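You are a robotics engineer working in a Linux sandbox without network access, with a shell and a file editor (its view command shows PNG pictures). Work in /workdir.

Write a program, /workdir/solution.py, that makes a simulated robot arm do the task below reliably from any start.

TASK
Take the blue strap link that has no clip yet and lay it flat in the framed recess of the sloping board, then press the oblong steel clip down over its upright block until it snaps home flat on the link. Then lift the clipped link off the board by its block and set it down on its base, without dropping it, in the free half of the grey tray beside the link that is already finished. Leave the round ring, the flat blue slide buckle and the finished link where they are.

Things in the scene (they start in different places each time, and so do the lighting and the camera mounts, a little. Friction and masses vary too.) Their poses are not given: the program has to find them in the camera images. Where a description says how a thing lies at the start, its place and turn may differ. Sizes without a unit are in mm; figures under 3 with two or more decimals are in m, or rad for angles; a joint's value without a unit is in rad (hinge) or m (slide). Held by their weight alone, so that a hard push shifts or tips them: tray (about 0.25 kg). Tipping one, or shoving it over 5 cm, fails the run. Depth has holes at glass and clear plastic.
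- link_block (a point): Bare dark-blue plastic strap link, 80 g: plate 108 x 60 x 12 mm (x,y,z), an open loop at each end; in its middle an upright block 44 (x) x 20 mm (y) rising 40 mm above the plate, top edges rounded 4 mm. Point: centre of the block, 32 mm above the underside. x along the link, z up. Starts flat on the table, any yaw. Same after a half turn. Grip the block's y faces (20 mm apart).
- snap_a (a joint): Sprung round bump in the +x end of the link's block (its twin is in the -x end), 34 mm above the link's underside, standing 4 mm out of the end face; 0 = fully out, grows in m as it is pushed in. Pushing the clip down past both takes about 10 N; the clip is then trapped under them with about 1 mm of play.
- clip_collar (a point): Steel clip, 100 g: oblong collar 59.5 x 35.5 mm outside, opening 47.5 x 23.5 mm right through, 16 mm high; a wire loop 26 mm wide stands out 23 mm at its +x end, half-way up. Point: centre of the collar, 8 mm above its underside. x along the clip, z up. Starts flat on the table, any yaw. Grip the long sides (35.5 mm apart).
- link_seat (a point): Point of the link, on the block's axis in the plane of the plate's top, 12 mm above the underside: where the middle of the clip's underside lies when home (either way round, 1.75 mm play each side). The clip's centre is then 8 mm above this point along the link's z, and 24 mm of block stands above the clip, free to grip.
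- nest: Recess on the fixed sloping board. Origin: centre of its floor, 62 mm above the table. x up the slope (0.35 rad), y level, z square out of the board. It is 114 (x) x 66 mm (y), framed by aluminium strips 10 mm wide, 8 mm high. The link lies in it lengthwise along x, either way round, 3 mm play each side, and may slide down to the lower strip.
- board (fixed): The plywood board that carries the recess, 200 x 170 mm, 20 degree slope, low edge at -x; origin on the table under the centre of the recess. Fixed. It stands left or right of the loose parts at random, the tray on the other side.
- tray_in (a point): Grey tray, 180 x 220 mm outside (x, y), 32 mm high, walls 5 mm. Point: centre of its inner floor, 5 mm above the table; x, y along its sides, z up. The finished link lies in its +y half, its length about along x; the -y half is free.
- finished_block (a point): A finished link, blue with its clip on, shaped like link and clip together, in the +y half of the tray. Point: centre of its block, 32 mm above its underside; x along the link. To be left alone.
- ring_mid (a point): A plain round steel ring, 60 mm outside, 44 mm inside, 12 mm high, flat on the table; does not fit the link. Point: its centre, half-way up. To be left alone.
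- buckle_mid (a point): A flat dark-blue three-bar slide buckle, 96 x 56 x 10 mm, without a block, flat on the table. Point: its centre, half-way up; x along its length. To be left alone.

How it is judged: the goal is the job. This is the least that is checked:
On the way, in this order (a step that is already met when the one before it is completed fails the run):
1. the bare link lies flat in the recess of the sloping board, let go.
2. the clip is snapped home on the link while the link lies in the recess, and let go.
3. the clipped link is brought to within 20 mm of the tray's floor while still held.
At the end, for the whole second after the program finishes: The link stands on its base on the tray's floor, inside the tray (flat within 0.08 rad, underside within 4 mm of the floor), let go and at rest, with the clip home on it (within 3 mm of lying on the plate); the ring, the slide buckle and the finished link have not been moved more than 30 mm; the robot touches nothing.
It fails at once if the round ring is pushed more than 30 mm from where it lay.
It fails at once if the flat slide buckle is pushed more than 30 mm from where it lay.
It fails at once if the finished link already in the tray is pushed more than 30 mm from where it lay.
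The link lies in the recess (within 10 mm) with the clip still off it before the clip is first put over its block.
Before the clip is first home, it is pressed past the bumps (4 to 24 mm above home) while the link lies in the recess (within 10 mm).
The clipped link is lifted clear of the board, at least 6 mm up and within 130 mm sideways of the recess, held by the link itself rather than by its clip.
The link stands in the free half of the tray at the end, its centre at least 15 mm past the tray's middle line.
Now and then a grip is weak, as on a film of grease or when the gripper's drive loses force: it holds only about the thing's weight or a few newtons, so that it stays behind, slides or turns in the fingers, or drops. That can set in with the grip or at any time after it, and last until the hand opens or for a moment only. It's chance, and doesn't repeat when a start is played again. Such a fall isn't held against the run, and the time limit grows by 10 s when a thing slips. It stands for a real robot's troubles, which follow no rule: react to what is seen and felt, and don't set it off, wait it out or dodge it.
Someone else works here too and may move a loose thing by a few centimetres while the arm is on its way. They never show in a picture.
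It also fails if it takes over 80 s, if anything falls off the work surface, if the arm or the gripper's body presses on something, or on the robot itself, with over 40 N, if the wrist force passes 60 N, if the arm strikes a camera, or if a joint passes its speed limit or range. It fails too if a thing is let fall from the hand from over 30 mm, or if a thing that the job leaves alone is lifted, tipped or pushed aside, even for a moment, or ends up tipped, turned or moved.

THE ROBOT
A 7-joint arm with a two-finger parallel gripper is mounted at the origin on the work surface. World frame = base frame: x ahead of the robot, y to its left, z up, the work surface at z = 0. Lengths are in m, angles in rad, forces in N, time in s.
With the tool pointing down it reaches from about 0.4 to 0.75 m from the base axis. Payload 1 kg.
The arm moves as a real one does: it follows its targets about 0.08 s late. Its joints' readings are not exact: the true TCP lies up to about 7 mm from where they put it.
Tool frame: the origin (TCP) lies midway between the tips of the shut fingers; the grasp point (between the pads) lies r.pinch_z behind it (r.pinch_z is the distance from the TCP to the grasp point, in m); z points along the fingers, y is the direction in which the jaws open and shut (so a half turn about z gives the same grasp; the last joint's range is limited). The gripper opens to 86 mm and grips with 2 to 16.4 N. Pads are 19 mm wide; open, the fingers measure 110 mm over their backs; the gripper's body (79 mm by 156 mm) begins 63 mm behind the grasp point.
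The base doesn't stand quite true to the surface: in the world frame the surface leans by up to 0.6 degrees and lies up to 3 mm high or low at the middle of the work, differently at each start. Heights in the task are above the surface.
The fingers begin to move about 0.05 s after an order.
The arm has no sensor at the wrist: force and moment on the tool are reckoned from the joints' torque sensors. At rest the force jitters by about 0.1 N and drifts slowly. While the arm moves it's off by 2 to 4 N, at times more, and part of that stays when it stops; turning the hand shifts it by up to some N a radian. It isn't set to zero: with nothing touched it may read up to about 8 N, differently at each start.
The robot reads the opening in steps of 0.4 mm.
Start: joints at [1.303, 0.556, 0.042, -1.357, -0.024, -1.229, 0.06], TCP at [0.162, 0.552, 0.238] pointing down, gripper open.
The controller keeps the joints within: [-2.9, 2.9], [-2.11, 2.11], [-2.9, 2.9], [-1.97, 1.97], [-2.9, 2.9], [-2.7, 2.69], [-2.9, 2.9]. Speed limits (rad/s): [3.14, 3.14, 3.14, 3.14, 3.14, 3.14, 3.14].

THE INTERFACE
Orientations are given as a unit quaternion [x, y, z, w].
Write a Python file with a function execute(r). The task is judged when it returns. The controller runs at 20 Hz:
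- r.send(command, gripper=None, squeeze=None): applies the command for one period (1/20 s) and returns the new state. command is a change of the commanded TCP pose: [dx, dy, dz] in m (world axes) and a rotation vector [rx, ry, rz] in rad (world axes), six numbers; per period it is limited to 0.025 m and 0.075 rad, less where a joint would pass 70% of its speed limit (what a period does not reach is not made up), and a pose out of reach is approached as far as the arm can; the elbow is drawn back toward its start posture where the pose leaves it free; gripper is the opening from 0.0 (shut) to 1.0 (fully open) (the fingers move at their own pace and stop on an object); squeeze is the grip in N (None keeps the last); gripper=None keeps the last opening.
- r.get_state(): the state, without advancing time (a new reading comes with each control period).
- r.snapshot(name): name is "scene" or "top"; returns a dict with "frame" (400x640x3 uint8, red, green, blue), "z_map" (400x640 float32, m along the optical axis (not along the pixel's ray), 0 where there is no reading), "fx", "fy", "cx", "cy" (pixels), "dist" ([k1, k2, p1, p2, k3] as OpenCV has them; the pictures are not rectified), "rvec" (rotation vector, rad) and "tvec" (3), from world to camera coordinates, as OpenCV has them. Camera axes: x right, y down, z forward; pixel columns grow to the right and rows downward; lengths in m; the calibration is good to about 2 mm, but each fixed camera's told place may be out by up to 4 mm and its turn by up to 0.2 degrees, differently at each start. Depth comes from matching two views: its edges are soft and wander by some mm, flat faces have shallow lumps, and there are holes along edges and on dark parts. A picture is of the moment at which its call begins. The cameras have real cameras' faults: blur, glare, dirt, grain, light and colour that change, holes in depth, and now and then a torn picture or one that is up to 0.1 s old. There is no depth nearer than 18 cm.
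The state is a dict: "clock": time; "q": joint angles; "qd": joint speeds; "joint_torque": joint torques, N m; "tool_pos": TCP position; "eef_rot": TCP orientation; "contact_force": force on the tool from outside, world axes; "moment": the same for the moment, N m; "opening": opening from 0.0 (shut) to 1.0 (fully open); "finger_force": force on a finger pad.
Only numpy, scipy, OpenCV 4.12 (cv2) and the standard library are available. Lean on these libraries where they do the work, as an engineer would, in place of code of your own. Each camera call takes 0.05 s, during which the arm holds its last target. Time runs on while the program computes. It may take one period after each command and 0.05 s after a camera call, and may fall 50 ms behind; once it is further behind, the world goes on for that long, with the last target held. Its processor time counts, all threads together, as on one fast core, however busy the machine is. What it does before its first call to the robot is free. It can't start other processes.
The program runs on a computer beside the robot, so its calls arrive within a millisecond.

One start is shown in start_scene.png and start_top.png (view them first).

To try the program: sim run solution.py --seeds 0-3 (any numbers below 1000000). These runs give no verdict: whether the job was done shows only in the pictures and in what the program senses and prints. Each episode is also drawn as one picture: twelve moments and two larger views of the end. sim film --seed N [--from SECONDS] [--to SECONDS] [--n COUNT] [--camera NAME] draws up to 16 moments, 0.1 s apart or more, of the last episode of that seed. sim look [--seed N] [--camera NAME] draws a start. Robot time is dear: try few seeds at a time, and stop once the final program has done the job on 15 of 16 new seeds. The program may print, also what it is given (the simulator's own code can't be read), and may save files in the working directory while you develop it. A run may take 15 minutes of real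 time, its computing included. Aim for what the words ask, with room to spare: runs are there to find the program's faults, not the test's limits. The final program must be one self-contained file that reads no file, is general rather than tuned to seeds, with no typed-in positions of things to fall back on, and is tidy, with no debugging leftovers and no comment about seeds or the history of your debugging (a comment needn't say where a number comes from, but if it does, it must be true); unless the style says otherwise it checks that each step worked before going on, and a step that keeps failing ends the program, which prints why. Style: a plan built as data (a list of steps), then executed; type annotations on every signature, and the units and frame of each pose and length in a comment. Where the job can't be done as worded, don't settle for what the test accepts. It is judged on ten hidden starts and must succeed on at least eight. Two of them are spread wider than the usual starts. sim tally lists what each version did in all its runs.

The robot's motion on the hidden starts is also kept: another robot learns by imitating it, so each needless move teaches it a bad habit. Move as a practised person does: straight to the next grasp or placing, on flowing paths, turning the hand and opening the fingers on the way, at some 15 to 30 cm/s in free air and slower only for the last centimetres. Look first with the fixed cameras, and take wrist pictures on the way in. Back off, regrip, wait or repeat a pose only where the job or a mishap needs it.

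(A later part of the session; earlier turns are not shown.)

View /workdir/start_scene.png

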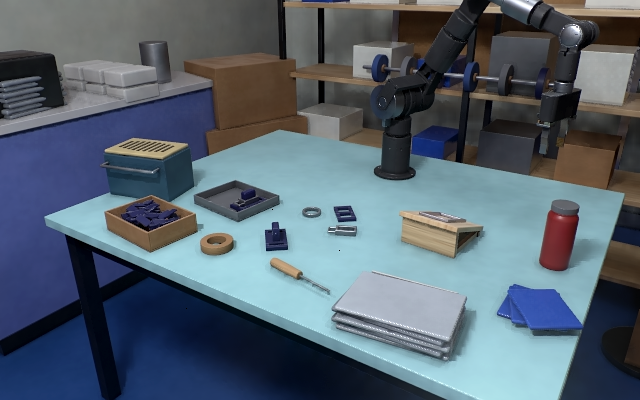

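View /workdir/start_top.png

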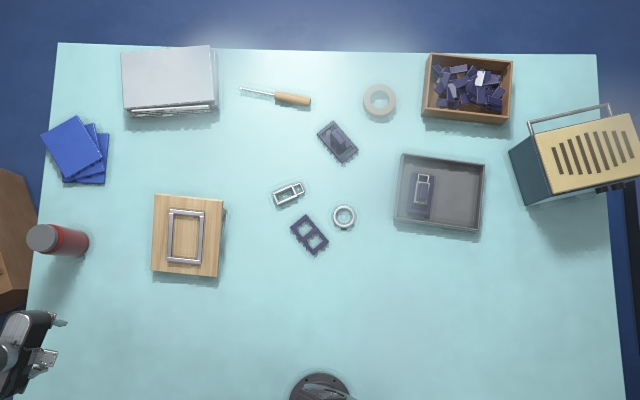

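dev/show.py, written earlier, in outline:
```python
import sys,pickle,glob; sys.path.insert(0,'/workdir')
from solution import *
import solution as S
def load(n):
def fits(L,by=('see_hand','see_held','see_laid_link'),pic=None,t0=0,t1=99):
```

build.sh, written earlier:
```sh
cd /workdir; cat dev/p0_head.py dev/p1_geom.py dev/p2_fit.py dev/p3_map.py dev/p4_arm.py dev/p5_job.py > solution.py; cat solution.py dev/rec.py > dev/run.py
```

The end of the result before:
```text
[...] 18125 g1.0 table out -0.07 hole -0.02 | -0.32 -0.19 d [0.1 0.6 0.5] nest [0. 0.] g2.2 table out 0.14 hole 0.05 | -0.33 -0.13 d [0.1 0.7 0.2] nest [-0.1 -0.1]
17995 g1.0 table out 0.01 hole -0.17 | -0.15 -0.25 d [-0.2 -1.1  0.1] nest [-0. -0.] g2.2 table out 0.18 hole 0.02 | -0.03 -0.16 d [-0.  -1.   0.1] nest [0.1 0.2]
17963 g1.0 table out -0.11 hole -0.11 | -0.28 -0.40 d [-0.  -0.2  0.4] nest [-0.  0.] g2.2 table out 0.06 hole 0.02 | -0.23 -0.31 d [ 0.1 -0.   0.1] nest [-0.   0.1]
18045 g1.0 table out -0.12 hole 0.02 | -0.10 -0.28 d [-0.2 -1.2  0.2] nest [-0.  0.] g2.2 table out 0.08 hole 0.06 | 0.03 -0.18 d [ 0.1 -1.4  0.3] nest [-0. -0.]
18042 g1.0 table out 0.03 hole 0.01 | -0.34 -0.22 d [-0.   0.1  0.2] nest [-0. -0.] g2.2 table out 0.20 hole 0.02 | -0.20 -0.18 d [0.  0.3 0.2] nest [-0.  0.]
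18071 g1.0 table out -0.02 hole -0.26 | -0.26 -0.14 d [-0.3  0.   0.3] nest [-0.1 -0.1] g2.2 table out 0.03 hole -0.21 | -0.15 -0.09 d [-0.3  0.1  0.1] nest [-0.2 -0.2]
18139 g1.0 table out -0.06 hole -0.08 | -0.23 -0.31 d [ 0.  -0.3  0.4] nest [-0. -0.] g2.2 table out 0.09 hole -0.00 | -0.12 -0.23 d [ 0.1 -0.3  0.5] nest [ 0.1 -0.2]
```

```bash
cd /workdir/dev && cat > probe.py <<'E'

def _lay(self):
    arm=self.arm; hover=22*MM
    self.travel(above(self.hand_for(self.nest), hover), 35 * MM, 38 * MM, 12 * MM)
    self.see_held()
    centre=self.hand_for(self.nest)
    h=self.descend(self.hand_for(self.nest@pose((-1.8*MM,0,0))), 11*MM, SET_LINK)
    print('stop',h/MM,'grip',self.link.grip[:3,3]/MM)
    if abs(h)>2.8*MM: raise SystemError('miss')
    at=np.array([-1.8*MM,0,h+3*MM]); _L['centre']=centre; _L['marks']=[]
    def go(d,lim):
        for _ in range(5): arm.step(centre@pose(at),True)
        f0=np.mean(list(arm.forces)[-3:],0); t0=arm.clock
        for k in range(24):
            at[:]+=d*.4*MM; arm.step(centre@pose(at),True)
            if k==3: f0=np.mean(list(arm.forces)[-3:],0)
            if k>3 and -((arm.forces[-1]+arm.forces[-2])/2-f0)@centre[:3,:3]@d>lim: break
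        _L['marks'].append((d,t0,arm.clock)); print('wall',d,(inverse(centre)@arm.hand)[:3,3]/MM,k)
        for k in range(4): at[:]-=d*.9*MM; arm.step(centre@pose(at),True)
    go(np.array([0,1,0]),5); go(np.array([0,-1,0]),5); go(np.array([1,0,0]),3); go(np.array([-1,0,0]),3)
PLAN[2:]=[Step('probe',_lay)]
E
sh build.sh; cat run.py probe.py > run2.py; cd ..; sim run dev/run2.py --seeds 5-12 | grep -v -e 'done: [sgpl]' -e printed -e drawn | sed 's/(forces smoothed.*limit)//' | tee out2.txt
```

```text
seed 5: ran (14.84 s, 0.19 s of it while the program computed)
  peaks : {'wrist_N': 11.05, 'joint_speed': 0.63}
    stop 0.3633085575503528 grip [ -2.4  -1.6 -22.9]
    wall [0 1 0] [-1.   2.   2.5] 15
    wall [ 0 -1  0] [-3.1  0.2  1.6] 14
    wall [1 0 0] [2.3 0.4 1.9] 17
    wall [-1  0  0] [ 2.2 -0.2  2. ] 7
    log 37_-29_18463
seed 6: ran (14.01 s, 0.21 s of it while the program computed)
  peaks : {'wrist_N': 8.97, 'joint_speed': 0.48}
    stop 1.882660126519095 grip [  1.6   0.7 -27.1]
    wall [0 1 0] [-2.1  3.6  4.3] 21
    wall [ 0 -1  0] [-1.2  3.   6.4] 18
    wall [1 0 0] [1.2 1.2 4.3] 16
    wall [-1  0  0] [1.8 0.8 6.1] 10
    log 60_36_18464
seed 7: ran (14.64 s, 0.19 s of it while the program computed)
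  peaks : {'wrist_N': 13.78, 'joint_speed': 0.2}
    stop 0.6221776733657397 grip [ -1.7  -1.  -27.4]
    wall [0 1 0] [-2.1  2.6  5.5] 20
    wall [ 0 -1  0] [-0.8  1.8  5.9] 18
    wall [1 0 0] [0.5 2.  3.8] 14
    wall [-1  0  0] [-0.1  1.2  3.1] 9
    log 46_-36_18466
seed 8: ran (15.43 s, 0.18 s of it while the program computed)
  peaks : {'wrist_N': 11.25, 'joint_speed': 0.24}; upsets: ['link was moved 16 mm at 3.3 s']
    stop 0.7921888219182688 grip [ -7.   -0.3 -30.8]
    wall [0 1 0] [-2.6  4.7  4.4] 22
    wall [ 0 -1  0] [-0.2  4.4  5.5] 15
    wall [1 0 0] [1.4 2.4 3.9] 18
    wall [-1  0  0] [0.9 1.8 4.9] 13
    log 48_26_18464
seed 9: ran (14.91 s, 0.16 s of it while the program computed)
  peaks : {'wrist_N': 10.85, 'joint_speed': 0.31}; upsets: ['link was moved 22 mm at 3.5 s']
    stop 0.7104880225107558 grip [ -4.1  -1.4 -24.6]
    wall [0 1 0] [-1.7  3.1  5.4] 17
    wall [ 0 -1  0] [-1.7  2.4  3.6] 13
    wall [1 0 0] [1.8 2.2 4.1] 18
    wall [-1  0  0] [2.  0.6 4.5] 11
    log 41_-39_18522
seed 10: ran (15.26 s, 0.11 s of it while the program computed)
  peaks : {'wrist_N': 10.28, 'joint_speed': 0.23}
    stop 1.8978288245847101 grip [ -6.9   0.4 -22. ]
    wall [0 1 0] [-2.5  1.9  4. ] 18
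    wall [ 0 -1  0] [-2.5  1.   6.5] 21
    wall [1 0 0] [ 0.8 -1.1  4.7] 15
    wall [-1  0  0] [ 0.6 -1.4  6.3] 12
    log 53_38_18522
seed 11: ran (14.24 s, 0.14 s of it while the program computed)
  peaks : {'wrist_N': 11.48, 'joint_speed': 0.41}
    stop 1.7609567638502341 grip [ -2.5   0.3 -24.1]
    wall [0 1 0] [-1.9  2.9  4. ] 19
    wall [ 0 -1  0] [-2.4  2.3  6.2] 17
    wall [1 0 0] [2.3 1.1 4.9] 17
    wall [-1  0  0] [2.2 0.9 5.9] 9
    log 46_38_18517
seed 12: ran (13.47 s, 0.17 s of it while the program computed)
  peaks : {'wrist_N': 8.85, 'joint_speed': 0.2}
    stop 0.7477138523765414 grip [ -3.4  -0.3 -24.5]
    wall [0 1 0] [-2.1  3.1  5. ] 19
    wall [ 0 -1  0] [-1.3  2.5  4. ] 16
    wall [1 0 0] [1.  1.3 5.8] 13
    wall [-1  0  0] [0.5 1.6 3.2] 7
    log 60_-24_18520
8 run
```

```bash
cd /workdir/dev && cat > t16.py <<'E'
from show import *
L=load(sys.argv[1]); C=L['centre']
for l,n in zip(L['log'],L['log'][1:]):
    if l['clock']>L['marks'][0][1]-1.2:
        h=shifted(hand_of(l),l['off']); aim=shifted(n['aim'],l['off'])
        print('%.2f'%l['clock'],'aim',mm(aim,C)[:3],'hand',mm(h,C),'F',l['contact_force']@C[:3,:3],'ord',np.array(l['order'][:3])@C[:3,:3]*1000)
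E
python3 t16.py 18466
```

```text
7.39 aim [-1.8  0.  16.9] hand [-2.6 -2.3 20.1 -1.  -1.3 -4.1] F [-0.5 -4.2  2.2] ord [ 0.   0.1 -1.5]
7.44 aim [-1.8  0.  15.4] hand [-1.9 -1.  18.2  0.6 -1.3 -3.2] F [ 0.5 -3.   0.9] ord [ 0.   0.1 -1.5]
7.49 aim [-1.8  0.  13.9] hand [-1.9 -0.8 16.5  0.7 -1.2 -3.1] F [ 0.3 -3.9  1.5] ord [ 0.   0.  -1.5]
7.54 aim [-1.8  0.  12.4] hand [-2.1 -1.2 15.1 -0.2 -1.  -3.8] F [-0.4 -5.   1.3] ord [ 0.   0.  -1.5]
7.59 aim [-1.8  0.  11.1] hand [-2.  -1.2 13.6 -0.5 -0.9 -3.7] F [-0.1 -4.6  1.6] ord [ 0.   0.  -1.4]
7.64 aim [-1.8  0.   9.6] hand [-1.6 -0.4 12.   0.4 -1.  -2.7] F [ 1.2 -3.8  1.2] ord [ 0.   0.  -1.5]
7.69 aim [-1.8  0.   8.1] hand [-1.3  0.2 10.5  1.  -1.  -1.7] F [ 0.4 -3.5  1.8] ord [-0.   0.  -1.5]
7.74 aim [-1.8  0.   6.6] hand [-1.2  0.2  9.   0.6 -0.9 -0.6] F [ 0.  -3.7  1.3] ord [-0.  -0.  -1.5]
7.79 aim [-1.8  0.   5.1] hand [-1.3  0.2  7.5  0.2 -0.7 -0. ] F [ 0.2 -3.8  1.6] ord [-0.  -0.  -1.5]
7.84 aim [-1.8  0.   3.6] hand [-1.2  0.5  6.   0.5 -0.4  0.8] F [ 0.1 -4.1  0.6] ord [-0.  -0.  -1.5]
7.89 aim [-1.8  0.   2.9] hand [-1.   1.   4.3  1.  -0.4  1.3] F [ 0.1 -4.2  1.5] ord [-0.  -0.  -0.7]
7.94 aim [-1.8  0.   2.1] hand [-0.9  1.6  3.   1.8  0.1  2.1] F [-0.4 -4.1  0.9] ord [-0.  -0.  -0.8]
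7.99 aim [-1.8  0.   1.4] hand [-0.8  1.6  2.3  1.5 -0.   2.6] F [-0.4 -4.5  1.1] ord [-0.  -0.  -0.7]
8.04 aim [-1.8  0.   0.6] hand [-0.5  1.4  1.8  0.9 -0.7  3.1] F [ 0.5 -4.8  0.6] ord [-0.  -0.  -0.8]
8.09 aim [-1.8  0.  -0.1] hand [-0.5  1.2  1.2  0.7 -0.7  2.5] F [-0.1 -4.3  0.3] ord [-0.  -0.  -0.7]
8.14 aim [-1.8  0.  -0.9] hand [-0.7  1.   0.7  1.2 -0.4  2.1] F [-0.3 -4.   3.9] ord [-0.  -0.  -0.8]
8.19 aim [-1.8  0.  -1.6] hand [-0.7  0.8  0.6  1.4 -0.6  1.5] F [-1.1 -3.4  7.7] ord [-0.  -0.  -0.7]
8.24 aim [-1.8  0.  -2.4] hand [-0.7  0.9  0.6  1.9 -0.6  1.4] F [-1.  -2.3 11.8] ord [-0.  -0.  -0.8]
8.29 aim [-1.8  0.   1.6] hand [-0.7  0.9  0.6  2.3 -0.5  1.3] F [-0.8 -1.7 13.8] ord [0. 0. 4.]
8.34 aim [-1.8 -0.   3.6] hand [-0.7  0.8  0.6  2.1 -0.2  1.2] F [-0.3 -1.7 11.8] ord [-0. -0.  2.]
8.39 aim [-1.8 -0.   3.6] hand [-0.8  0.8  0.7  1.6  0.1  0.8] F [-0.5 -3.7  3.3] ord [-0. -0. -0.]
8.44 aim [-1.8 -0.   3.6] hand [-1.  -0.1  0.8 -0.   0.4  1. ] F [-0.  -4.8  0.9] ord [-0. -0.  0.]
8.49 aim [-1.8 -0.   3.6] hand [-1.6 -0.8  0.8 -0.5  1.1 -0.2] F [-0.1 -5.4  0.3] ord [-0.  0. -0.]
8.54 aim [-1.8 -0.   3.6] hand [-2.2 -1.   1.  -0.3  2.  -0.8] F [-0.  -5.4  0.5] ord [-0.  0. -0.]
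8.59 aim [-1.8  0.4  3.6] hand [-2.1 -1.3  1.5 -0.6  1.6 -1.1] F [ 0.2 -5.3  0.6] ord [ 0.   0.4 -0. ]
8.64 aim [-1.8  0.8  3.6] hand [-1.3 -1.7  2.4 -2.  -0.1 -1. ] F [-0.2 -5.9  0. ] ord [0.  0.4 0. ]
8.69 aim [-1.8  1.2  3.6] hand [-1.1 -1.1  3.1 -1.9 -0.8 -0.9] F [-0.2 -5.6  0.4] ord [-0.   0.4 -0. ]
8.74 aim [-1.8  1.6  3.6] hand [-1.4  0.1  3.3 -0.4 -0.2 -0.9] F [ 0.1 -4.8 -0.4] ord [-0.   0.4  0. ]
8.79 aim [-1.8  2.   3.6] hand [-1.9  0.7  3.5  0.3  0.3 -1.3] F [-0.1 -4.4 -0. ] ord [-0.   0.4  0. ]
8.84 aim [-1.8  2.4  3.6] hand [-2.3  1.   3.9  0.4  0.7 -1.9] F [-0.3 -4.8 -0.4] ord [ 0.   0.4 -0. ]
8.89 aim [-1.8  2.8  3.6] hand [-2.6  1.2  4.2  0.3  0.9 -2.3] F [-0.2 -4.8 -0.7] ord [0.  0.4 0. ]
8.94 aim [-1.8  3.2  3.6] hand [-2.7  1.4  4.3 -0.   0.7 -2.6] F [-0.3 -4.8 -0.5] ord [ 0.   0.4 -0. ]
8.99 aim [-1.8  3.6  3.6] hand [-2.6  1.7  4.4 -0.3  0.3 -2.8] F [-0.1 -4.3 -0.4] ord [ 0.   0.4 -0. ]
9.04 aim [-1.8  4.   3.6] hand [-2.8  1.8  4.5 -0.7  0.2 -3.4] F [-0.1 -4.  -0.1] ord [0.  0.4 0. ]
9.09 aim [-1.8  4.4  3.6] hand [-2.9  1.9  4.6 -1.3  0.1 -3.7] F [-0.4 -4.1 -0.6] ord [ 0.   0.4 -0. ]
9.14 aim [-1.8  4.8  3.6] hand [-2.8  2.1  4.6 -2.3 -0.2 -3.8] F [-0.6 -4.8 -0.4] ord [0.  0.4 0. ]
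9.19 aim [-1.8  5.2  3.6] hand [-2.6  2.1  4.7 -3.3 -0.7 -3.9] F [-0.6 -5.  -0.3] ord [ 0.   0.5 -0. ]
9.24 aim [-1.8  5.6  3.6] hand [-2.4  2.2  4.8 -4.2 -1.1 -3.8] F [-0.8 -6.2 -0.2] ord [ 0.   0.5 -0. ]
9.29 aim [-1.8  6.   3.6] hand [-2.4  2.2  5.  -5.2 -1.4 -3.7] F [-1.2 -6.9 -0.6] ord [0.  0.5 0. ]
9.34 aim [-1.8  6.4  3.6] hand [-2.3  2.2  5.  -6.  -1.6 -3.6] F [-1.4 -7.8 -0.8] ord [ 0.   0.5 -0. ]
9.39 aim [-1.8  6.8  3.6] hand [-2.2  2.3  5.1 -6.9 -1.9 -3.5] F [-1.8 -8.6 -0.8] ord [ 0.   0.5 -0. ]
9.44 aim [-1.8  7.2  3.6] hand [-2.1  2.3  5.2 -7.7 -2.2 -3.2] F [-1.9 -9.8 -0.6] ord [0.  0.5 0. ]
9.49 aim [-1.8  7.6  3.6] hand [-2.1  2.4  5.4 -8.3 -2.3 -2.9] F [ -1.8 -10.1   0.1] ord [0.  0.5 0. ]
9.54 aim [-1.8  8.   3.6] hand [-2.1  2.5  5.4 -9.  -2.5 -2.8] F [ -2.4 -10.6  -0.4] ord [ 0.   0.5 -0. ]
9.59 aim [-1.8  8.4  3.6] hand [-2.1  2.6  5.5 -9.7 -2.7 -2.7] F [ -2.2 -10.6  -0.5] ord [ 0.   0.5 -0. ]
9.64 aim [-1.8  7.5  3.6] hand [ -2.    2.6   5.6 -10.4  -2.9  -2.6] F [ -2.1 -11.1  -0.1] ord [ 0.  -0.8 -0. ]
9.69 aim [-1.8  6.6  3.6] hand [ -2.    2.6   5.6 -10.2  -2.9  -2.4] F [ -2.3 -11.3   0.8] ord [ 0.  -0.8 -0. ]
9.74 aim [-1.8  5.7  3.6] hand [ -1.9   2.6   5.6 -10.3  -2.8  -2. ] F [ -2.7 -11.7   1.3] ord [ 0.  -0.8  0. ]
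9.79 aim [-1.8  4.8  3.6] hand [ -1.9   2.6   5.6 -10.2  -2.8  -1.6] F [ -2.5 -11.6   1. ] ord [ 0.  -0.8  0. ]
9.84 aim [-1.8  4.8  3.6] hand [-1.8  2.6  5.5 -9.6 -2.9 -1.8] F [ -1.8 -11.4   1.3] ord [ 0.   0.1 -0. ]
9.89 aim [-1.8  4.8  3.6] hand [-1.8  2.6  5.5 -9.3 -2.8 -1.6] F [ -1.7 -11.5   1.5] ord [ 0.   0.1 -0. ]
9.94 aim [-1.8  4.8  3.6] hand [-1.8  2.6  5.5 -9.3 -2.7 -1.3] F [ -2.1 -11.5   1.7] ord [ 0.   0.1 -0. ]
9.99 aim [-1.8  4.8  3.6] hand [-1.8  2.6  5.5 -9.1 -2.7 -1.1] F [ -2.  -11.6   1.8] ord [-0.   0.1  0. ]
10.04 aim [-1.8  4.8  3.6] hand [-1.8  2.5  5.5 -9.  -2.6 -1. ] F [ -1.8 -11.5   2. ] ord [-0.   0.1 -0. ]
10.09 aim [-1.8  4.4  3.6] hand [-1.8  2.6  5.5 -8.9 -2.5 -0.9] F [ -1.9 -11.7   2. ] ord [-0.  -0.3 -0. ]
10.14 aim [-1.8  4.   3.6] hand [-1.7  2.6  5.5 -8.5 -2.5 -0.9] F [ -2.1 -11.4   1.7] ord [-0.  -0.3  0. ]
10.19 aim [-1.8  3.6  3.6] hand [-1.8  2.5  5.5 -7.9 -2.4 -0.9] F [ -1.7 -11.4   1.6] ord [-0.  -0.3 -0. ]
10.24 aim [-1.8  3.2  3.6] hand [-1.8  2.5  5.4 -7.4 -2.5 -0.9] F [ -1.2 -11.3   1.2] ord [ 0.  -0.4  0. ]
10.29 aim [-1.8  2.8  3.6] hand [-1.8  2.5  5.4 -6.8 -2.5 -0.9] F [ -1.1 -10.8   1.1] ord [-0.  -0.4  0. ]
10.34 aim [-1.8  2.4  3.6] hand [-1.8  2.5  5.4 -6.1 -2.3 -0.9] F [ -1.1 -11.1   0.7] ord [-0.  -0.4 -0. ]
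10.39 aim [-1.8  2.   3.6] hand [-1.8  2.5  5.4 -5.3 -2.  -0.8] F [ -1.3 -10.8   0.4] ord [-0.  -0.4  0. ]
10.44 aim [-1.8  1.6  3.6] hand [-1.7  2.4  5.4 -4.6 -1.9 -0.7] F [ -1.5 -10.4   0.1] ord [-0.  -0.4 -0. ]
10.49 aim [-1.8  1.2  3.6] hand [-1.7  2.4  5.4 -3.8 -1.7 -0.7] F [-1.3 -9.9 -0.2] ord [-0.  -0.4  0. ]
10.54 aim [-1.8  0.8  3.6] hand [-1.7  2.4  5.4 -3.1 -1.6 -0.5] F [-1.4 -9.8 -0.2] ord [-0.  -0.4  0. ]
10.59 aim [-1.8  0.4  3.6] hand [-1.7  2.4  5.4 -2.3 -1.4 -0.5] F [-1.1 -9.3 -0.4] ord [-0.  -0.4 -0. ]
10.64 aim [-1.8 -0.   3.6] hand [-1.7  2.3  5.4 -1.6 -1.2 -0.2] F [-1.  -9.3 -0.5] ord [-0.  -0.4  0. ]
10.69 aim [-1.8 -0.4  3.6] hand [-1.6  2.3  5.4 -0.9 -1.  -0.1] F [-0.9 -9.  -0.4] ord [-0.  -0.4 -0. ]
10.74 aim [-1.8 -0.8  3.6] hand [-1.6  2.3  5.5 -0.  -0.8  0.1] F [-1.1 -9.  -0.5] ord [-0.  -0.5 -0. ]
10.79 aim [-1.8 -1.2  3.6] hand [-1.5  2.2  5.6  1.4 -0.4  0.3] F [-0.9 -8.9 -0.1] ord [-0.  -0.5  0. ]
10.84 aim [-1.8 -1.6  3.6] hand [-1.4  2.1  5.8  3.  -0.1  0.6] F [-1.5 -8.1  0.1] ord [-0.  -0.5 -0. ]
10.89 aim [-1.8 -2.   3.6] hand [-1.2  2.   5.9  4.2  0.   1.8] F [-1.3 -7.4  0.1] ord [-0.  -0.5  0. ]
10.94 aim [-1.8 -2.4  3.6] hand [-1.   1.9  6.   5.4 -0.   2.9] F [-0.8 -6.5  0.6] ord [-0.  -0.5  0. ]
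10.99 aim [-1.8 -2.8  3.6] hand [-0.8  1.8  5.9  6.5  0.   3.8] F [-0.8 -5.6  0.7] ord [-0.  -0.5 -0. ]
11.04 aim [-1.8 -1.9  3.6] hand [-0.6  1.7  5.4  7.5  0.1  4.2] F [-0.5 -4.8  0.4] ord [-0.   0.8  0. ]
11.09 aim [-1.8 -1.   3.6] hand [-0.7  1.7  4.9  7.7  0.5  3.8] F [ 0.  -5.4  0.1] ord [-0.   0.8 -0. ]
11.14 aim [-1.8 -0.1  3.6] hand [-0.7  1.7  5.   7.5  0.6  4.7] F [ 0.1 -5.4 -0.4] ord [-0.   0.8  0. ]
11.19 aim [-1.8  0.8  3.6] hand [-0.7  1.7  4.9  7.2  0.5  4.6] F [-0.1 -4.7  0.6] ord [-0.   0.8  0. ]
11.24 aim [-1.8  0.8  3.6] hand [-0.6  1.7  4.8  6.8  0.2  3.6] F [-0.2 -4.6  0.2] ord [-0.  -0.1 -0. ]
11.29 aim [-1.8  0.8  3.6] hand [-0.3  1.7  4.7  6.3 -0.2  3.4] F [ 0.1 -4.5  0.1] ord [-0. -0. -0.]
11.34 aim [-1.8  0.8  3.6] hand [-0.2  1.7  4.7  5.9 -0.5  3.2] F [ 0.6 -4.3  0.3] ord [-0. -0.  0.]
11.39 aim [-1.8  0.8  3.6] hand [-0.2  1.7  4.6  5.4 -0.6  2.9] F [ 1.2 -4.2 -0.4] ord [-0. -0. -0.]
11.44 aim [-1.8  0.8  3.6] hand [-0.9  1.8  4.4  5.2  0.3  2.2] F [ 0.8 -4.7 -0.1] ord [-0. -0.  0.]
11.49 aim [-1.4  0.8  3.6] hand [-1.5  1.7  4.3  5.   1.1  1.6] F [ 1.4 -4.5 -0.2] ord [ 0.4 -0.   0. ]
11.54 aim [-1.   0.8  3.6] hand [-1.6  1.7  4.3  4.9  1.5  0.9] F [ 1.3 -4.7 -0.7] ord [ 0.4 -0.  -0. ]
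11.59 aim [-0.6  0.8  3.6] hand [-1.3  1.5  4.4  4.2  1.2  0.5] F [ 1.4 -5.5 -0.3] ord [ 0.4 -0.  -0. ]
11.64 aim [-0.2  0.8  3.6] hand [-1.4  1.6  4.4  4.   1.7  0.2] F [ 1.8 -5.2  0.1] ord [ 0.4 -0.   0. ]
11.69 aim [0.2 0.8 3.6] hand [-1.4  1.9  4.3  4.1  2.2 -0.5] F [ 1.1 -5.2 -0.3] ord [ 0.4 -0.  -0. ]
11.74 aim [0.6 0.8 3.6] hand [-1.2  1.9  4.2  3.7  2.4 -0.2] F [ 1.3 -5.6 -0.2] ord [ 0.4 -0.   0. ]
11.79 aim [1.  0.8 3.6] hand [-1.2  2.   4.1  3.4  2.7 -0.8] F [ 1.6 -5.8 -0.4] ord [ 0.4 -0.  -0. ]
11.84 aim [1.4 0.8 3.6] hand [-1.3  2.   3.8  3.2  3.4 -1.4] F [ 1.1 -6.  -0.3] ord [ 0.4 -0.  -0. ]
11.89 aim [1.8 0.8 3.6] hand [-1.3  2.   3.7  3.3  4.  -1.2] F [ 0.1 -5.7 -0.4] ord [ 0.5 -0.   0. ]
11.94 aim [2.2 0.8 3.6] hand [-0.6  1.9  3.6  3.   3.5 -0.7] F [ 0.1 -5.7 -0.4] ord [ 0.5 -0.   0. ]
11.99 aim [2.6 0.8 3.6] hand [ 0.4  2.   3.7  3.   3.2 -1. ] F [-0.  -5.2 -0.9] ord [ 0.5 -0.  -0. ]
12.04 aim [3.  0.8 3.6] hand [ 0.3  2.   3.7  3.5  4.  -0.9] F [-0.3 -5.  -0.9] ord [ 0.4 -0.   0. ]
12.09 aim [3.4 0.8 3.6] hand [ 0.4  2.   3.7  4.   4.8 -1.1] F [-0.8 -5.3 -0.3] ord [ 0.5 -0.  -0. ]
12.14 aim [3.8 0.8 3.6] hand [ 0.5  2.   3.8  4.2  5.6 -1.4] F [-1.8 -5.1 -0.3] ord [ 0.5 -0.   0. ]
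12.19 aim [4.2 0.8 3.6] hand [ 0.5  2.   3.8  4.6  6.3 -1.6] F [-1.9 -5.3 -0.1] ord [ 0.5 -0.   0. ]
12.24 aim [3.3 0.8 3.6] hand [ 0.5  2.   3.7  4.8  6.9 -1.6] F [-2.6 -5.  -0.2] ord [-0.8 -0.   0. ]
12.29 aim [2.4 0.8 3.6] hand [ 0.5  1.9  3.7  4.8  6.8 -1.6] F [-2.3 -5.  -0.6] ord [-0.8 -0.  -0. ]
12.34 aim [1.5 0.8 3.6] hand [ 0.5  2.   3.7  4.8  6.7 -1.8] F [-3.4 -5.3  0.1] ord [-0.8 -0.  -0. ]
12.39 aim [0.6 0.8 3.6] hand [ 0.5  2.   3.4  4.5  6.3 -0.9] F [-4.9 -5.5  0.6] ord [-0.8 -0.   0. ]
12.44 aim [0.6 0.8 3.6] hand [0.5 1.9 3.1 4.3 5.4 0.4] F [-4.8 -5.1  0.4] ord [ 0. -0.  0.]
12.49 aim [0.6 0.8 3.6] hand [0.5 1.9 3.  4.1 5.  0.5] F [-4.7 -5.3  0.6] ord [ 0. -0. -0.]
12.54 aim [0.6 0.8 3.6] hand [0.5 1.9 3.  4.1 4.8 0.4] F [-5.1 -5.5  0.7] ord [ 0. -0. -0.]
12.59 aim [0.6 0.8 3.6] hand [0.5 1.9 2.9 4.1 4.7 0.3] F [-5.2 -5.1  0.7] ord [ 0. -0.  0.]
12.64 aim [0.6 0.8 3.6] hand [0.5 2.  2.8 4.1 4.5 0.3] F [-4.9 -5.   0.9] ord [ 0. -0. -0.]
12.69 aim [0.2 0.8 3.6] hand [0.5 2.  2.8 4.1 4.3 0.2] F [-4.9 -4.8  1.1] ord [-0.4 -0.  -0. ]
12.74 aim [-0.2  0.8  3.6] hand [0.5 2.  2.7 3.9 3.9 0.1] F [-4.4 -4.5  1. ] ord [-0.4 -0.  -0. ]
12.79 aim [-0.6  0.8  3.6] hand [0.4 1.9 2.5 3.6 3.3 0.2] F [-3.8 -4.6  0.7] ord [-0.4 -0.   0. ]
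12.84 aim [-1.   0.8  3.6] hand [0.3 1.9 2.3 3.2 2.5 1.4] F [-3.4 -4.4  0.7] ord [-0.4 -0.   0. ]
12.89 aim [-1.4  0.8  3.6] hand [0.3 1.8 2.  2.6 1.6 2.5] F [-2.3 -4.2  0.7] ord [-0.4 -0.   0. ]
12.94 aim [-1.8  0.8  3.6] hand [0.2 1.8 1.7 2.2 0.7 3.4] F [-2.3 -4.2  0.9] ord [-0.4 -0.  -0. ]
12.99 aim [-2.2  0.8  3.6] hand [ 0.2  1.7  1.7  1.9 -0.3  4.3] F [-1.5 -4.1 -0.2] ord [-0.4 -0.   0. ]
13.04 aim [-2.6  0.8  3.6] hand [ 0.1  1.7  2.   1.4 -1.3  4.8] F [-1. -4.  0.] ord [-0.4 -0.  -0. ]
13.09 aim [-3.   0.8  3.6] hand [ 0.   1.6  2.6  0.9 -2.2  5.5] F [-0.9 -3.7  0.8] ord [-0.5 -0.  -0. ]
13.14 aim [-3.4  0.8  3.6] hand [-0.1  1.2  3.1 -0.1 -3.3  5.6] F [-0.1 -4.1  0.6] ord [-0.5 -0.   0. ]
13.19 aim [-2.5  0.8  3.6] hand [-0.2  0.8  3.6 -1.1 -4.2  5.2] F [ 1.  -4.4  0.6] ord [ 0.8 -0.   0. ]
13.24 aim [-1.6  0.8  3.6] hand [-0.3  0.4  3.9 -1.7 -4.4  4.8] F [ 0.5 -4.5  0.7] ord [ 0.8 -0.  -0. ]
13.29 aim [-0.7  0.8  3.6] hand [-0.1  0.6  3.8 -1.5 -4.6  3.6] F [ 1.1 -4.4  0.9] ord [0.8 0.  0. ]
```

```bash
cd /workdir/dev && python3 - <<'E'
from show import *
L=load('18045'); T=facing(L['tray']@FREE_SPOT,L['nest'])
for l,n in zip(L['log'],L['log'][1:]):
    if l['clock']>17.0:
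        h=shifted(hand_of(l),l['off']); R=T if l['clock']>20.5 else L['nest']
        print('%.2f'%l['clock'],'hand',mm(h,R),'F',l['contact_force']@R[:3,:3],'gap %.1f ff %.1f'%(l['opening']*86,l['finger_force']))
E
```

```text
17.01 hand [-8.3  3.  12.1  7.2  4.  -3.2] F [-5.2 -2.1  0.2] gap 45.9 ff 0.0
17.06 hand [-7.1  1.4 13.5  2.9  2.3 -1.9] F [-3.9 -2.3  1.5] gap 48.5 ff 0.0
17.11 hand [-6.5  0.9 13.6  2.8  1.7 -1.5] F [-3.5 -3.3  0.6] gap 49.5 ff 0.0
17.16 hand [-7.5  3.2 14.3  9.7  3.9 -2.4] F [-4.3 -2.9 -0.9] gap 49.9 ff 0.0
17.21 hand [-7.4  3.5 18.2 10.4  4.4 -1.8] F [-4.7 -0.9 -0.6] gap 49.9 ff 0.0
17.26 hand [-5.4  1.2 23.5  4.5  2.   0.4] F [-4.2 -2.4  0.7] gap 49.9 ff 0.0
17.31 hand [-3.5 -0.5 27.9  0.  -0.2  1.8] F [-3.4 -3.1  1. ] gap 49.9 ff 0.0
17.36 hand [-2.8 -0.7 30.6 -0.5 -0.7  1.9] F [-3.5 -2.7  0.9] gap 49.9 ff 0.0
17.41 hand [-2.8 -0.5 32.2 -0.2 -0.4  1.5] F [-2.8 -2.   1.2] gap 49.9 ff 0.0
17.46 hand [-3.1 -0.6 33.1 -0.2  0.   1.1] F [-2.6 -2.2  2. ] gap 49.9 ff 0.0
17.51 hand [-3.3 -0.8 33.5 -0.3  0.4  0.7] F [-2.5 -2.   2. ] gap 49.9 ff 0.0
17.56 hand [-3.6 -0.9 33.6 -0.4  0.7  0.3] F [-2.6 -2.2  1.9] gap 45.9 ff 0.0
17.61 hand [-3.6 -0.9 33.6 -0.2  0.5 -0.9] F [-2.7 -2.   1.7] gap 38.8 ff 0.0
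17.66 hand [-3.4 -0.9 33.7 -0.3  0.3 -1.2] F [-2.9 -1.9  2.3] gap 30.1 ff 0.0
17.71 hand [-3.2 -0.6 33.7  0.7  0.2 -1.3] F [-2.8 -0.7  2.4] gap 21.2 ff 0.3
17.76 hand [-3.1 -0.4 33.7  0.8  0.3 -1.2] F [-2.6 -1.5  3. ] gap 20.1 ff 16.4
17.81 hand [ 2.5 -0.1 33.9  0.7  0.2 -1.5] F [-2.7 -1.3  2.6] gap 20.1 ff 16.4
17.86 hand [ 2.5  0.1 34.1  1.4  0.4 -1.5] F [-2.7 -2.5  0.2] gap 20.1 ff 16.4
17.91 hand [ 2.4  1.  35.6  3.9  0.9 -1.3] F [-3.9 -1.4  0.1] gap 20.1 ff 16.4
17.96 hand [ 2.5  1.7 39.2  5.3  1.5 -0.6] F [-3.2 -1.5 -0.9] gap 20.1 ff 14.3
18.01 hand [ 3.4  2.1 45.4  5.6  1.   0.7] F [-3.3 -2.1 -1.3] gap 19.7 ff 14.1
18.06 hand [ 4.4  2.7 53.5  5.7  0.   2. ] F [-3.4 -2.4 -2.9] gap 19.4 ff 16.4
18.11 hand [ 4.9  2.4 62.5  1.9 -0.8  3.3] F [-4.6 -1.6 -1.7] gap 19.4 ff 16.4
18.16 hand [ 5.8  2.6 70.5 -2.6 -1.8  1. ] F [-4.6 -2.2 -0.9] gap 19.4 ff 16.4
18.21 hand [ 7.5  3.1 76.9 -8.5 -2.9 -0.7] F [-4.1 -3.2  0. ] gap 19.4 ff 16.4
18.26 hand [  9.6   5.8  81.1 -14.8  -2.7  -1.2] F [-4.4 -5.6  0.6] gap 19.4 ff 16.4
18.31 hand [11.6 15.2 82.2 -9.8  1.4 -1.3] F [-5.3 -3.4 -0.7] gap 19.4 ff 16.4
18.36 hand [15.4 27.6 81.3 -3.2  4.8 -1.7] F [-5.7 -1.9 -1. ] gap 19.4 ff 16.4
18.41 hand [21.4 39.5 80.3 -2.   6.7 -0.5] F [-5.1 -3.3 -1.4] gap 19.4 ff 16.4
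18.46 hand [28.3 51.4 79.  -2.5  8.3  1.4] F [-4.6 -1.4 -1.2] gap 19.4 ff 16.4
18.51 hand [34.9 63.8 77.2 -1.7 11.   2.7] F [-3.8 -2.7 -0.4] gap 19.4 ff 16.4
18.56 hand [41.1 76.5 75.1 -0.3 14.4  2.7] F [-3.6 -2.  -0.8] gap 19.4 ff 16.4
18.61 hand [47.2 88.8 73.   0.3 17.8  1.8] F [-4.3 -2.2 -1.4] gap 19.4 ff 16.4
18.66 hand [ 53.4 100.9  70.8   0.6  21.1   0.8] F [-4.3 -2.6 -1.5] gap 19.4 ff 16.4
18.71 hand [ 59.3 113.1  68.4   0.9  26.1   1.8] F [-3.9 -2.5 -0.8] gap 19.4 ff 16.4
18.76 hand [ 64.9 125.2  65.8   1.5  31.6   2.9] F [-3.9 -2.  -0.6] gap 19.4 ff 16.4
18.81 hand [ 70.5 137.2  63.2   3.   36.9   4.6] F [-3.4 -2.  -0. ] gap 19.4 ff 16.4
18.86 hand [ 75.6 147.9  60.8   4.1  41.9   6.5] F [-4.  -0.8 -0.4] gap 19.4 ff 16.4
18.91 hand [ 79.7 156.8  58.7   4.3  46.6   7. ] F [-4.3 -2.4 -0.5] gap 19.4 ff 16.4
18.96 hand [ 83.2 164.5  57.    3.   51.4   6.6] F [-4.  -2.9 -0.9] gap 19.4 ff 16.4
19.01 hand [ 87.  172.3  55.6   1.9  55.7   6.5] F [-5.2 -2.6 -1. ] gap 19.4 ff 16.4
19.06 hand [ 91.4 180.7  54.2   1.5  59.4   7.2] F [-4.5 -3.6 -0.6] gap 19.4 ff 16.4
19.11 hand [ 95.8 189.2  52.7   1.4  63.2   8.3] F [-4.1 -2.6 -0.4] gap 19.4 ff 16.4
19.16 hand [100.1 197.6  51.4   0.9  67.1   9. ] F [-3.8 -2.8 -1.2] gap 19.4 ff 16.4
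19.21 hand [104.4 205.9  50.2   0.3  70.9   9.8] F [-3.8 -2.3 -1.4] gap 19.4 ff 16.4
19.26 hand [108.7 214.1  48.5  -0.1  75.2  10.6] F [-3.1 -2.9 -2.1] gap 19.4 ff 16.4
19.31 hand [112.2 222.8  46.4   0.8  81.1  11. ] F [-3.6 -3.4 -1.1] gap 19.4 ff 16.4
19.36 hand [115.2 231.8  44.3   2.3  88.4  11.4] F [-3.6 -1.5 -0.8] gap 19.4 ff 16.4
19.41 hand [118.1 240.7  42.    3.3  95.4  11.7] F [-4.1 -2.1 -1.2] gap 19.4 ff 16.4
19.46 hand [120.6 249.6  39.7   4.4 103.   11.9] F [-4.4 -2.   0.4] gap 19.4 ff 16.4
19.51 hand [123.6 258.2  37.4   4.9 109.8  12.1] F [-4.4 -2.1 -1.3] gap 19.4 ff 16.4
19.56 hand [127.8 266.3  35.4   4.3 114.6  12.9] F [-3.8 -2.1 -0.9] gap 19.4 ff 16.4
19.61 hand [132.1 274.5  33.5   4.3 120.   13.8] F [-3.8 -2.  -0.6] gap 19.4 ff 16.4
19.66 hand [135.9 283.   31.5   4.9 126.2  14.6] F [-3.7 -2.2 -0.5] gap 19.4 ff 16.4
19.71 hand [139.5 291.5  29.5   5.5 132.8  15.3] F [-4.4 -2.8 -0.9] gap 19.4 ff 16.4
19.76 hand [143.4 299.9  27.4   5.9 139.1  16. ] F [-4.2 -2.7 -0. ] gap 19.4 ff 16.4
19.81 hand [147.2 308.3  25.5   6.2 145.3  16.7] F [-3.6 -2.8 -1. ] gap 19.4 ff 16.4
19.86 hand [151.1 316.7  23.4   6.6 151.6  17.5] F [-4.3 -1.1 -1.2] gap 19.4 ff 16.4
19.91 hand [154.9 325.1  21.4   7.  158.1  18.1] F [-5.2 -2.4 -0.8] gap 19.4 ff 16.4
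19.96 hand [158.8 333.6  19.4   7.  165.1  18.3] F [-4.9 -1.4 -0.8] gap 19.4 ff 16.4
20.01 hand [162.9 342.7  17.3   7.1 172.4  18.7] F [-4.7 -2.6 -1.2] gap 19.4 ff 16.4
20.06 hand [167.5 352.7  14.9   7.5 180.   19.4] F [-3.4 -2.3 -0.3] gap 19.4 ff 16.4
20.11 hand [172.4 363.3  12.4   8.1 188.   20.5] F [-4.1 -2.7 -0.9] gap 19.4 ff 16.4
20.16 hand [177.5 374.6   9.7   8.6 196.5  21.6] F [-4.3 -2.4 -1. ] gap 19.4 ff 16.4
20.21 hand [182.9 386.4   6.9   9.1 205.3  22.9] F [-5.2 -2.  -0.9] gap 19.4 ff 16.4
20.26 hand [188.5 398.7   3.9   9.9 214.   24.5] F [-3.8 -2.4 -0.7] gap 19.4 ff 16.4
20.31 hand [194.  410.7   1.1  10.  222.8  25.5] F [-3.6 -1.7 -0.9] gap 19.4 ff 16.4
20.36 hand [199.3 421.8  -1.6   9.1 231.7  25.5] F [-4.9 -0.6 -0.9] gap 19.4 ff 16.4
20.41 hand [204.6 432.   -4.1   7.1 240.3  24.6] F [-4.7 -1.4 -0.6] gap 19.4 ff 16.4
20.46 hand [210.  442.5  -6.7   5.6 248.7  24.2] F [-4.3 -3.9  0.5] gap 19.4 ff 16.4
20.51 hand [-123.2 -213.3  121.9   -1.1  -93.3  -20.5] F [-3.6 -3.4 -2.7] gap 19.4 ff 16.4
20.56 hand [-116.4 -201.1  121.1   -0.3  -85.3  -18.9] F [-3.3 -2.3 -1.7] gap 19.4 ff 16.4
20.61 hand [-109.7 -189.   120.2    0.3  -77.5  -17.4] F [-2.6 -2.1 -2.5] gap 19.4 ff 16.4
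20.66 hand [-102.9 -177.3  119.3    0.5  -69.9  -16.2] F [-2.7 -2.  -2.6] gap 19.4 ff 16.4
20.71 hand [ -96.2 -165.9  118.5    0.4  -62.6  -15.4] F [-2.8 -2.9 -2.2] gap 19.4 ff 16.4
20.76 hand [ -89.5 -154.4  117.7    0.5  -55.6  -14.6] F [-3.4 -3.6 -0.7] gap 19.4 ff 16.4
20.86 hand [ -77.7 -132.6  115.1    5.9  -51.9   -6.2] F [ 0.6  1.4 -2.7] gap 19.4 ff 16.4
20.91 hand [ -78.6 -129.2  115.4    1.   -34.4  -12.3] F [-7.1 -2.8 -1.3] gap 19.4 ff 16.4
20.96 hand [ -70.5 -124.1  115.4   -4.4  -33.5  -16.2] F [-4.2 -5.5 -2. ] gap 19.4 ff 16.4
21.01 hand [ -61.6 -112.6  114.6   -3.4  -33.   -15.9] F [-1.9 -3.5 -2.9] gap 19.4 ff 16.4
21.06 hand [-55.7 -97.7 113.5  -0.4 -25.6 -11.9] F [-3.8 -1.5 -2.5] gap 19.4 ff 16.4
21.11 hand [-49.3 -83.1 112.2   2.2 -20.1  -8.2] F [-4.3 -1.  -3.1] gap 19.4 ff 16.4
21.16 hand [-42.7 -71.1 111.    2.4 -15.6  -6.9] F [-3.6 -0.9 -3.4] gap 19.4 ff 16.4
21.21 hand [-35.9 -60.8 110.3   0.7 -11.6  -7.2] F [-3.2 -2.  -3.3] gap 19.4 ff 16.4
21.26 hand [-28.7 -50.3 109.3  -0.1  -9.6  -7.6] F [-4.3 -2.1 -1.4] gap 19.4 ff 16.4
21.31 hand [-21.9 -39.  107.5   0.5  -8.3  -6.6] F [-2.7 -3.1 -1.6] gap 19.4 ff 16.4
21.36 hand [-16.3 -27.9 104.7   1.6  -6.3  -5. ] F [-2.5 -1.2 -1.6] gap 19.4 ff 16.4
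21.41 hand [-11.6 -18.2 100.9   2.4  -4.3  -3.5] F [-3.1 -1.  -1.9] gap 19.4 ff 16.4
21.46 hand [ -7.5 -10.6  96.2   2.7  -3.4  -2.7] F [-2.9 -0.6 -0.9] gap 19.4 ff 16.4
21.51 hand [-4.2 -5.2 90.7  2.6 -3.  -2.4] F [-2.3 -0.9 -2.8] gap 19.4 ff 16.4
21.56 hand [-2.8 -2.  84.2  0.9 -0.1 -1.7] F [-3.1 -1.  -2.1] gap 19.4 ff 16.4
21.61 hand [-2.2 -0.6 76.5  0.   1.5 -1.4] F [-3.  -1.3 -1.6] gap 19.4 ff 16.4
21.66 hand [-1.2 -0.4 69.3 -0.2  1.5 -1.8] F [-4.6 -0.8 -3.9] gap 19.4 ff 16.4
21.71 hand [ 0.5 -0.6 64.  -0.7 -1.9 -1.7] F [-3.1 -1.5 -2.4] gap 19.4 ff 16.4
21.76 hand [ 0.8 -0.4 60.1 -1.5 -3.  -0.9] F [-3.6 -2.9 -2.4] gap 19.4 ff 16.4
21.81 hand [ 0.4  0.9 56.5 -0.7 -2.7  0.6] F [-3.2 -1.2 -2. ] gap 19.4 ff 16.4
21.86 hand [-0.3  2.4 53.4  0.3 -1.6  2.3] F [-3.8 -1.  -3. ] gap 19.4 ff 16.4
21.91 hand [-0.9  3.  51.3  0.7 -0.1  3.1] F [-3.7 -1.  -3.3] gap 19.4 ff 16.4
21.96 hand [-0.9  2.4 50.2  0.2 -0.1  2.8] F [-3.7 -1.2 -2.7] gap 19.4 ff 16.4
22.01 hand [-0.   1.2 49.8 -0.4 -1.8  1.7] F [-2.6 -1.1 -2.6] gap 19.4 ff 16.4
22.06 hand [ 0.4  0.2 49.4 -0.8 -2.2  0.2] F [-2.4 -1.7 -1.8] gap 19.4 ff 16.4
22.11 hand [ 0.5 -0.4 49.  -0.9 -2.4 -0.7] F [-3.  -1.4 -1.4] gap 19.4 ff 16.4
22.16 hand [ 1.1 -0.3 48.3 -0.5 -4.  -0.3] F [-2.4 -1.4  0.3] gap 19.4 ff 16.4
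22.21 hand [ 1.7 -0.3 47.3 -0.3 -5.5 -0. ] F [-2.5 -1.3  2. ] gap 19.4 ff 16.4
22.26 hand [ 2.  -0.2 46.   0.  -6.1 -0.4] F [-2.4 -1.2  1.9] gap 19.4 ff 16.4
22.31 hand [ 1.8 -0.4 44.3  0.  -5.5 -0.8] F [-2.5 -1.9  3.2] gap 19.4 ff 16.4
22.36 hand [ 1.8 -0.4 43.9 -0.1 -5.1 -0.8] F [-4.1 -1.9  7.2] gap 19.7 ff 16.4
22.41 hand [ 1.8 -0.4 43.9 -0.9 -5.  -0.6] F [-5.6 -1.5 12. ] gap 19.7 ff 16.4
22.46 hand [ 1.8 -0.4 43.9 -1.1 -5.  -0.5] F [-6.  -1.9 12.7] gap 19.7 ff 16.4
22.51 hand [ 1.8 -0.4 43.9 -1.1 -4.5 -0.4] F [-3.5 -1.8  8.8] gap 19.7 ff 16.4
22.56 hand [-0.2 -0.6 42.2 -1.   1.1 -0.8] F [-3.4 -2.8  0.1] gap 23.7 ff 0.0
22.61 hand [-2.3 -0.7 39.8 -1.4  7.3 -0.9] F [-3.6 -2.2 -1.4] gap 30.9 ff 0.0
22.66 hand [-2.7 -0.6 40.3 -1.7  8.1 -0.5] F [-3.3 -2.7 -0.3] gap 38.0 ff 0.0
22.71 hand [-1.6 -0.4 42.1 -1.6  5.1  0.1] F [-2.5 -2.3 -0.2] gap 40.6 ff 0.0
22.76 hand [-3.2 -0.8 43.5 -2.6  9.4 -0.1] F [-3.4 -2.2 -0.5] gap 41.6 ff 0.0
22.81 hand [-4.6 -1.3 46.5 -3.3 12.9 -0.3] F [-4.2 -2.1 -1.1] gap 42.0 ff 0.0
22.86 hand [-5.5 -1.7 52.6 -4.2 14.9 -0.3] F [-4.1 -3.1 -1.8] gap 42.0 ff 0.0
22.91 hand [-4.7 -1.5 61.8 -3.7 12.2 -0.2] F [-4.5 -1.7 -1.8] gap 42.0 ff 0.0
22.96 hand [-2.3 -1.  72.5 -2.3  5.2 -0. ] F [-3.8 -1.9 -1. ] gap 42.0 ff 0.0
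23.01 hand [-0.4 -0.6 81.9 -1.  -0.5 -0.2] F [-2.9 -1.5  0.9] gap 42.0 ff 0.0
23.06 hand [ 0.2 -0.5 88.6 -0.4 -2.7 -0.5] F [-3.2 -1.3  0.1] gap 42.0 ff 0.0
23.11 hand [-0.1 -0.5 92.7 -0.2 -1.7 -0.6] F [-3.5 -2.2 -0.7] gap 42.0 ff 0.0
23.16 hand [-0.6 -0.4 95.2 -0.4 -0.  -0.4] F [-3.  -2.1 -1.2] gap 42.0 ff 0.0
23.21 hand [-0.8 -0.4 97.  -0.4  0.8 -0.3] F [-3.3 -1.8 -1.2] gap 42.0 ff 0.0
23.26 hand [-0.8 -0.3 98.2 -0.4  0.9 -0.2] F [-3.2 -1.3 -0.3] gap 42.0 ff 0.0
23.31 hand [-0.9 -0.3 98.8 -0.5  1.5 -0.3] F [-2.9 -1.2 -0.4] gap 42.0 ff 0.0
```

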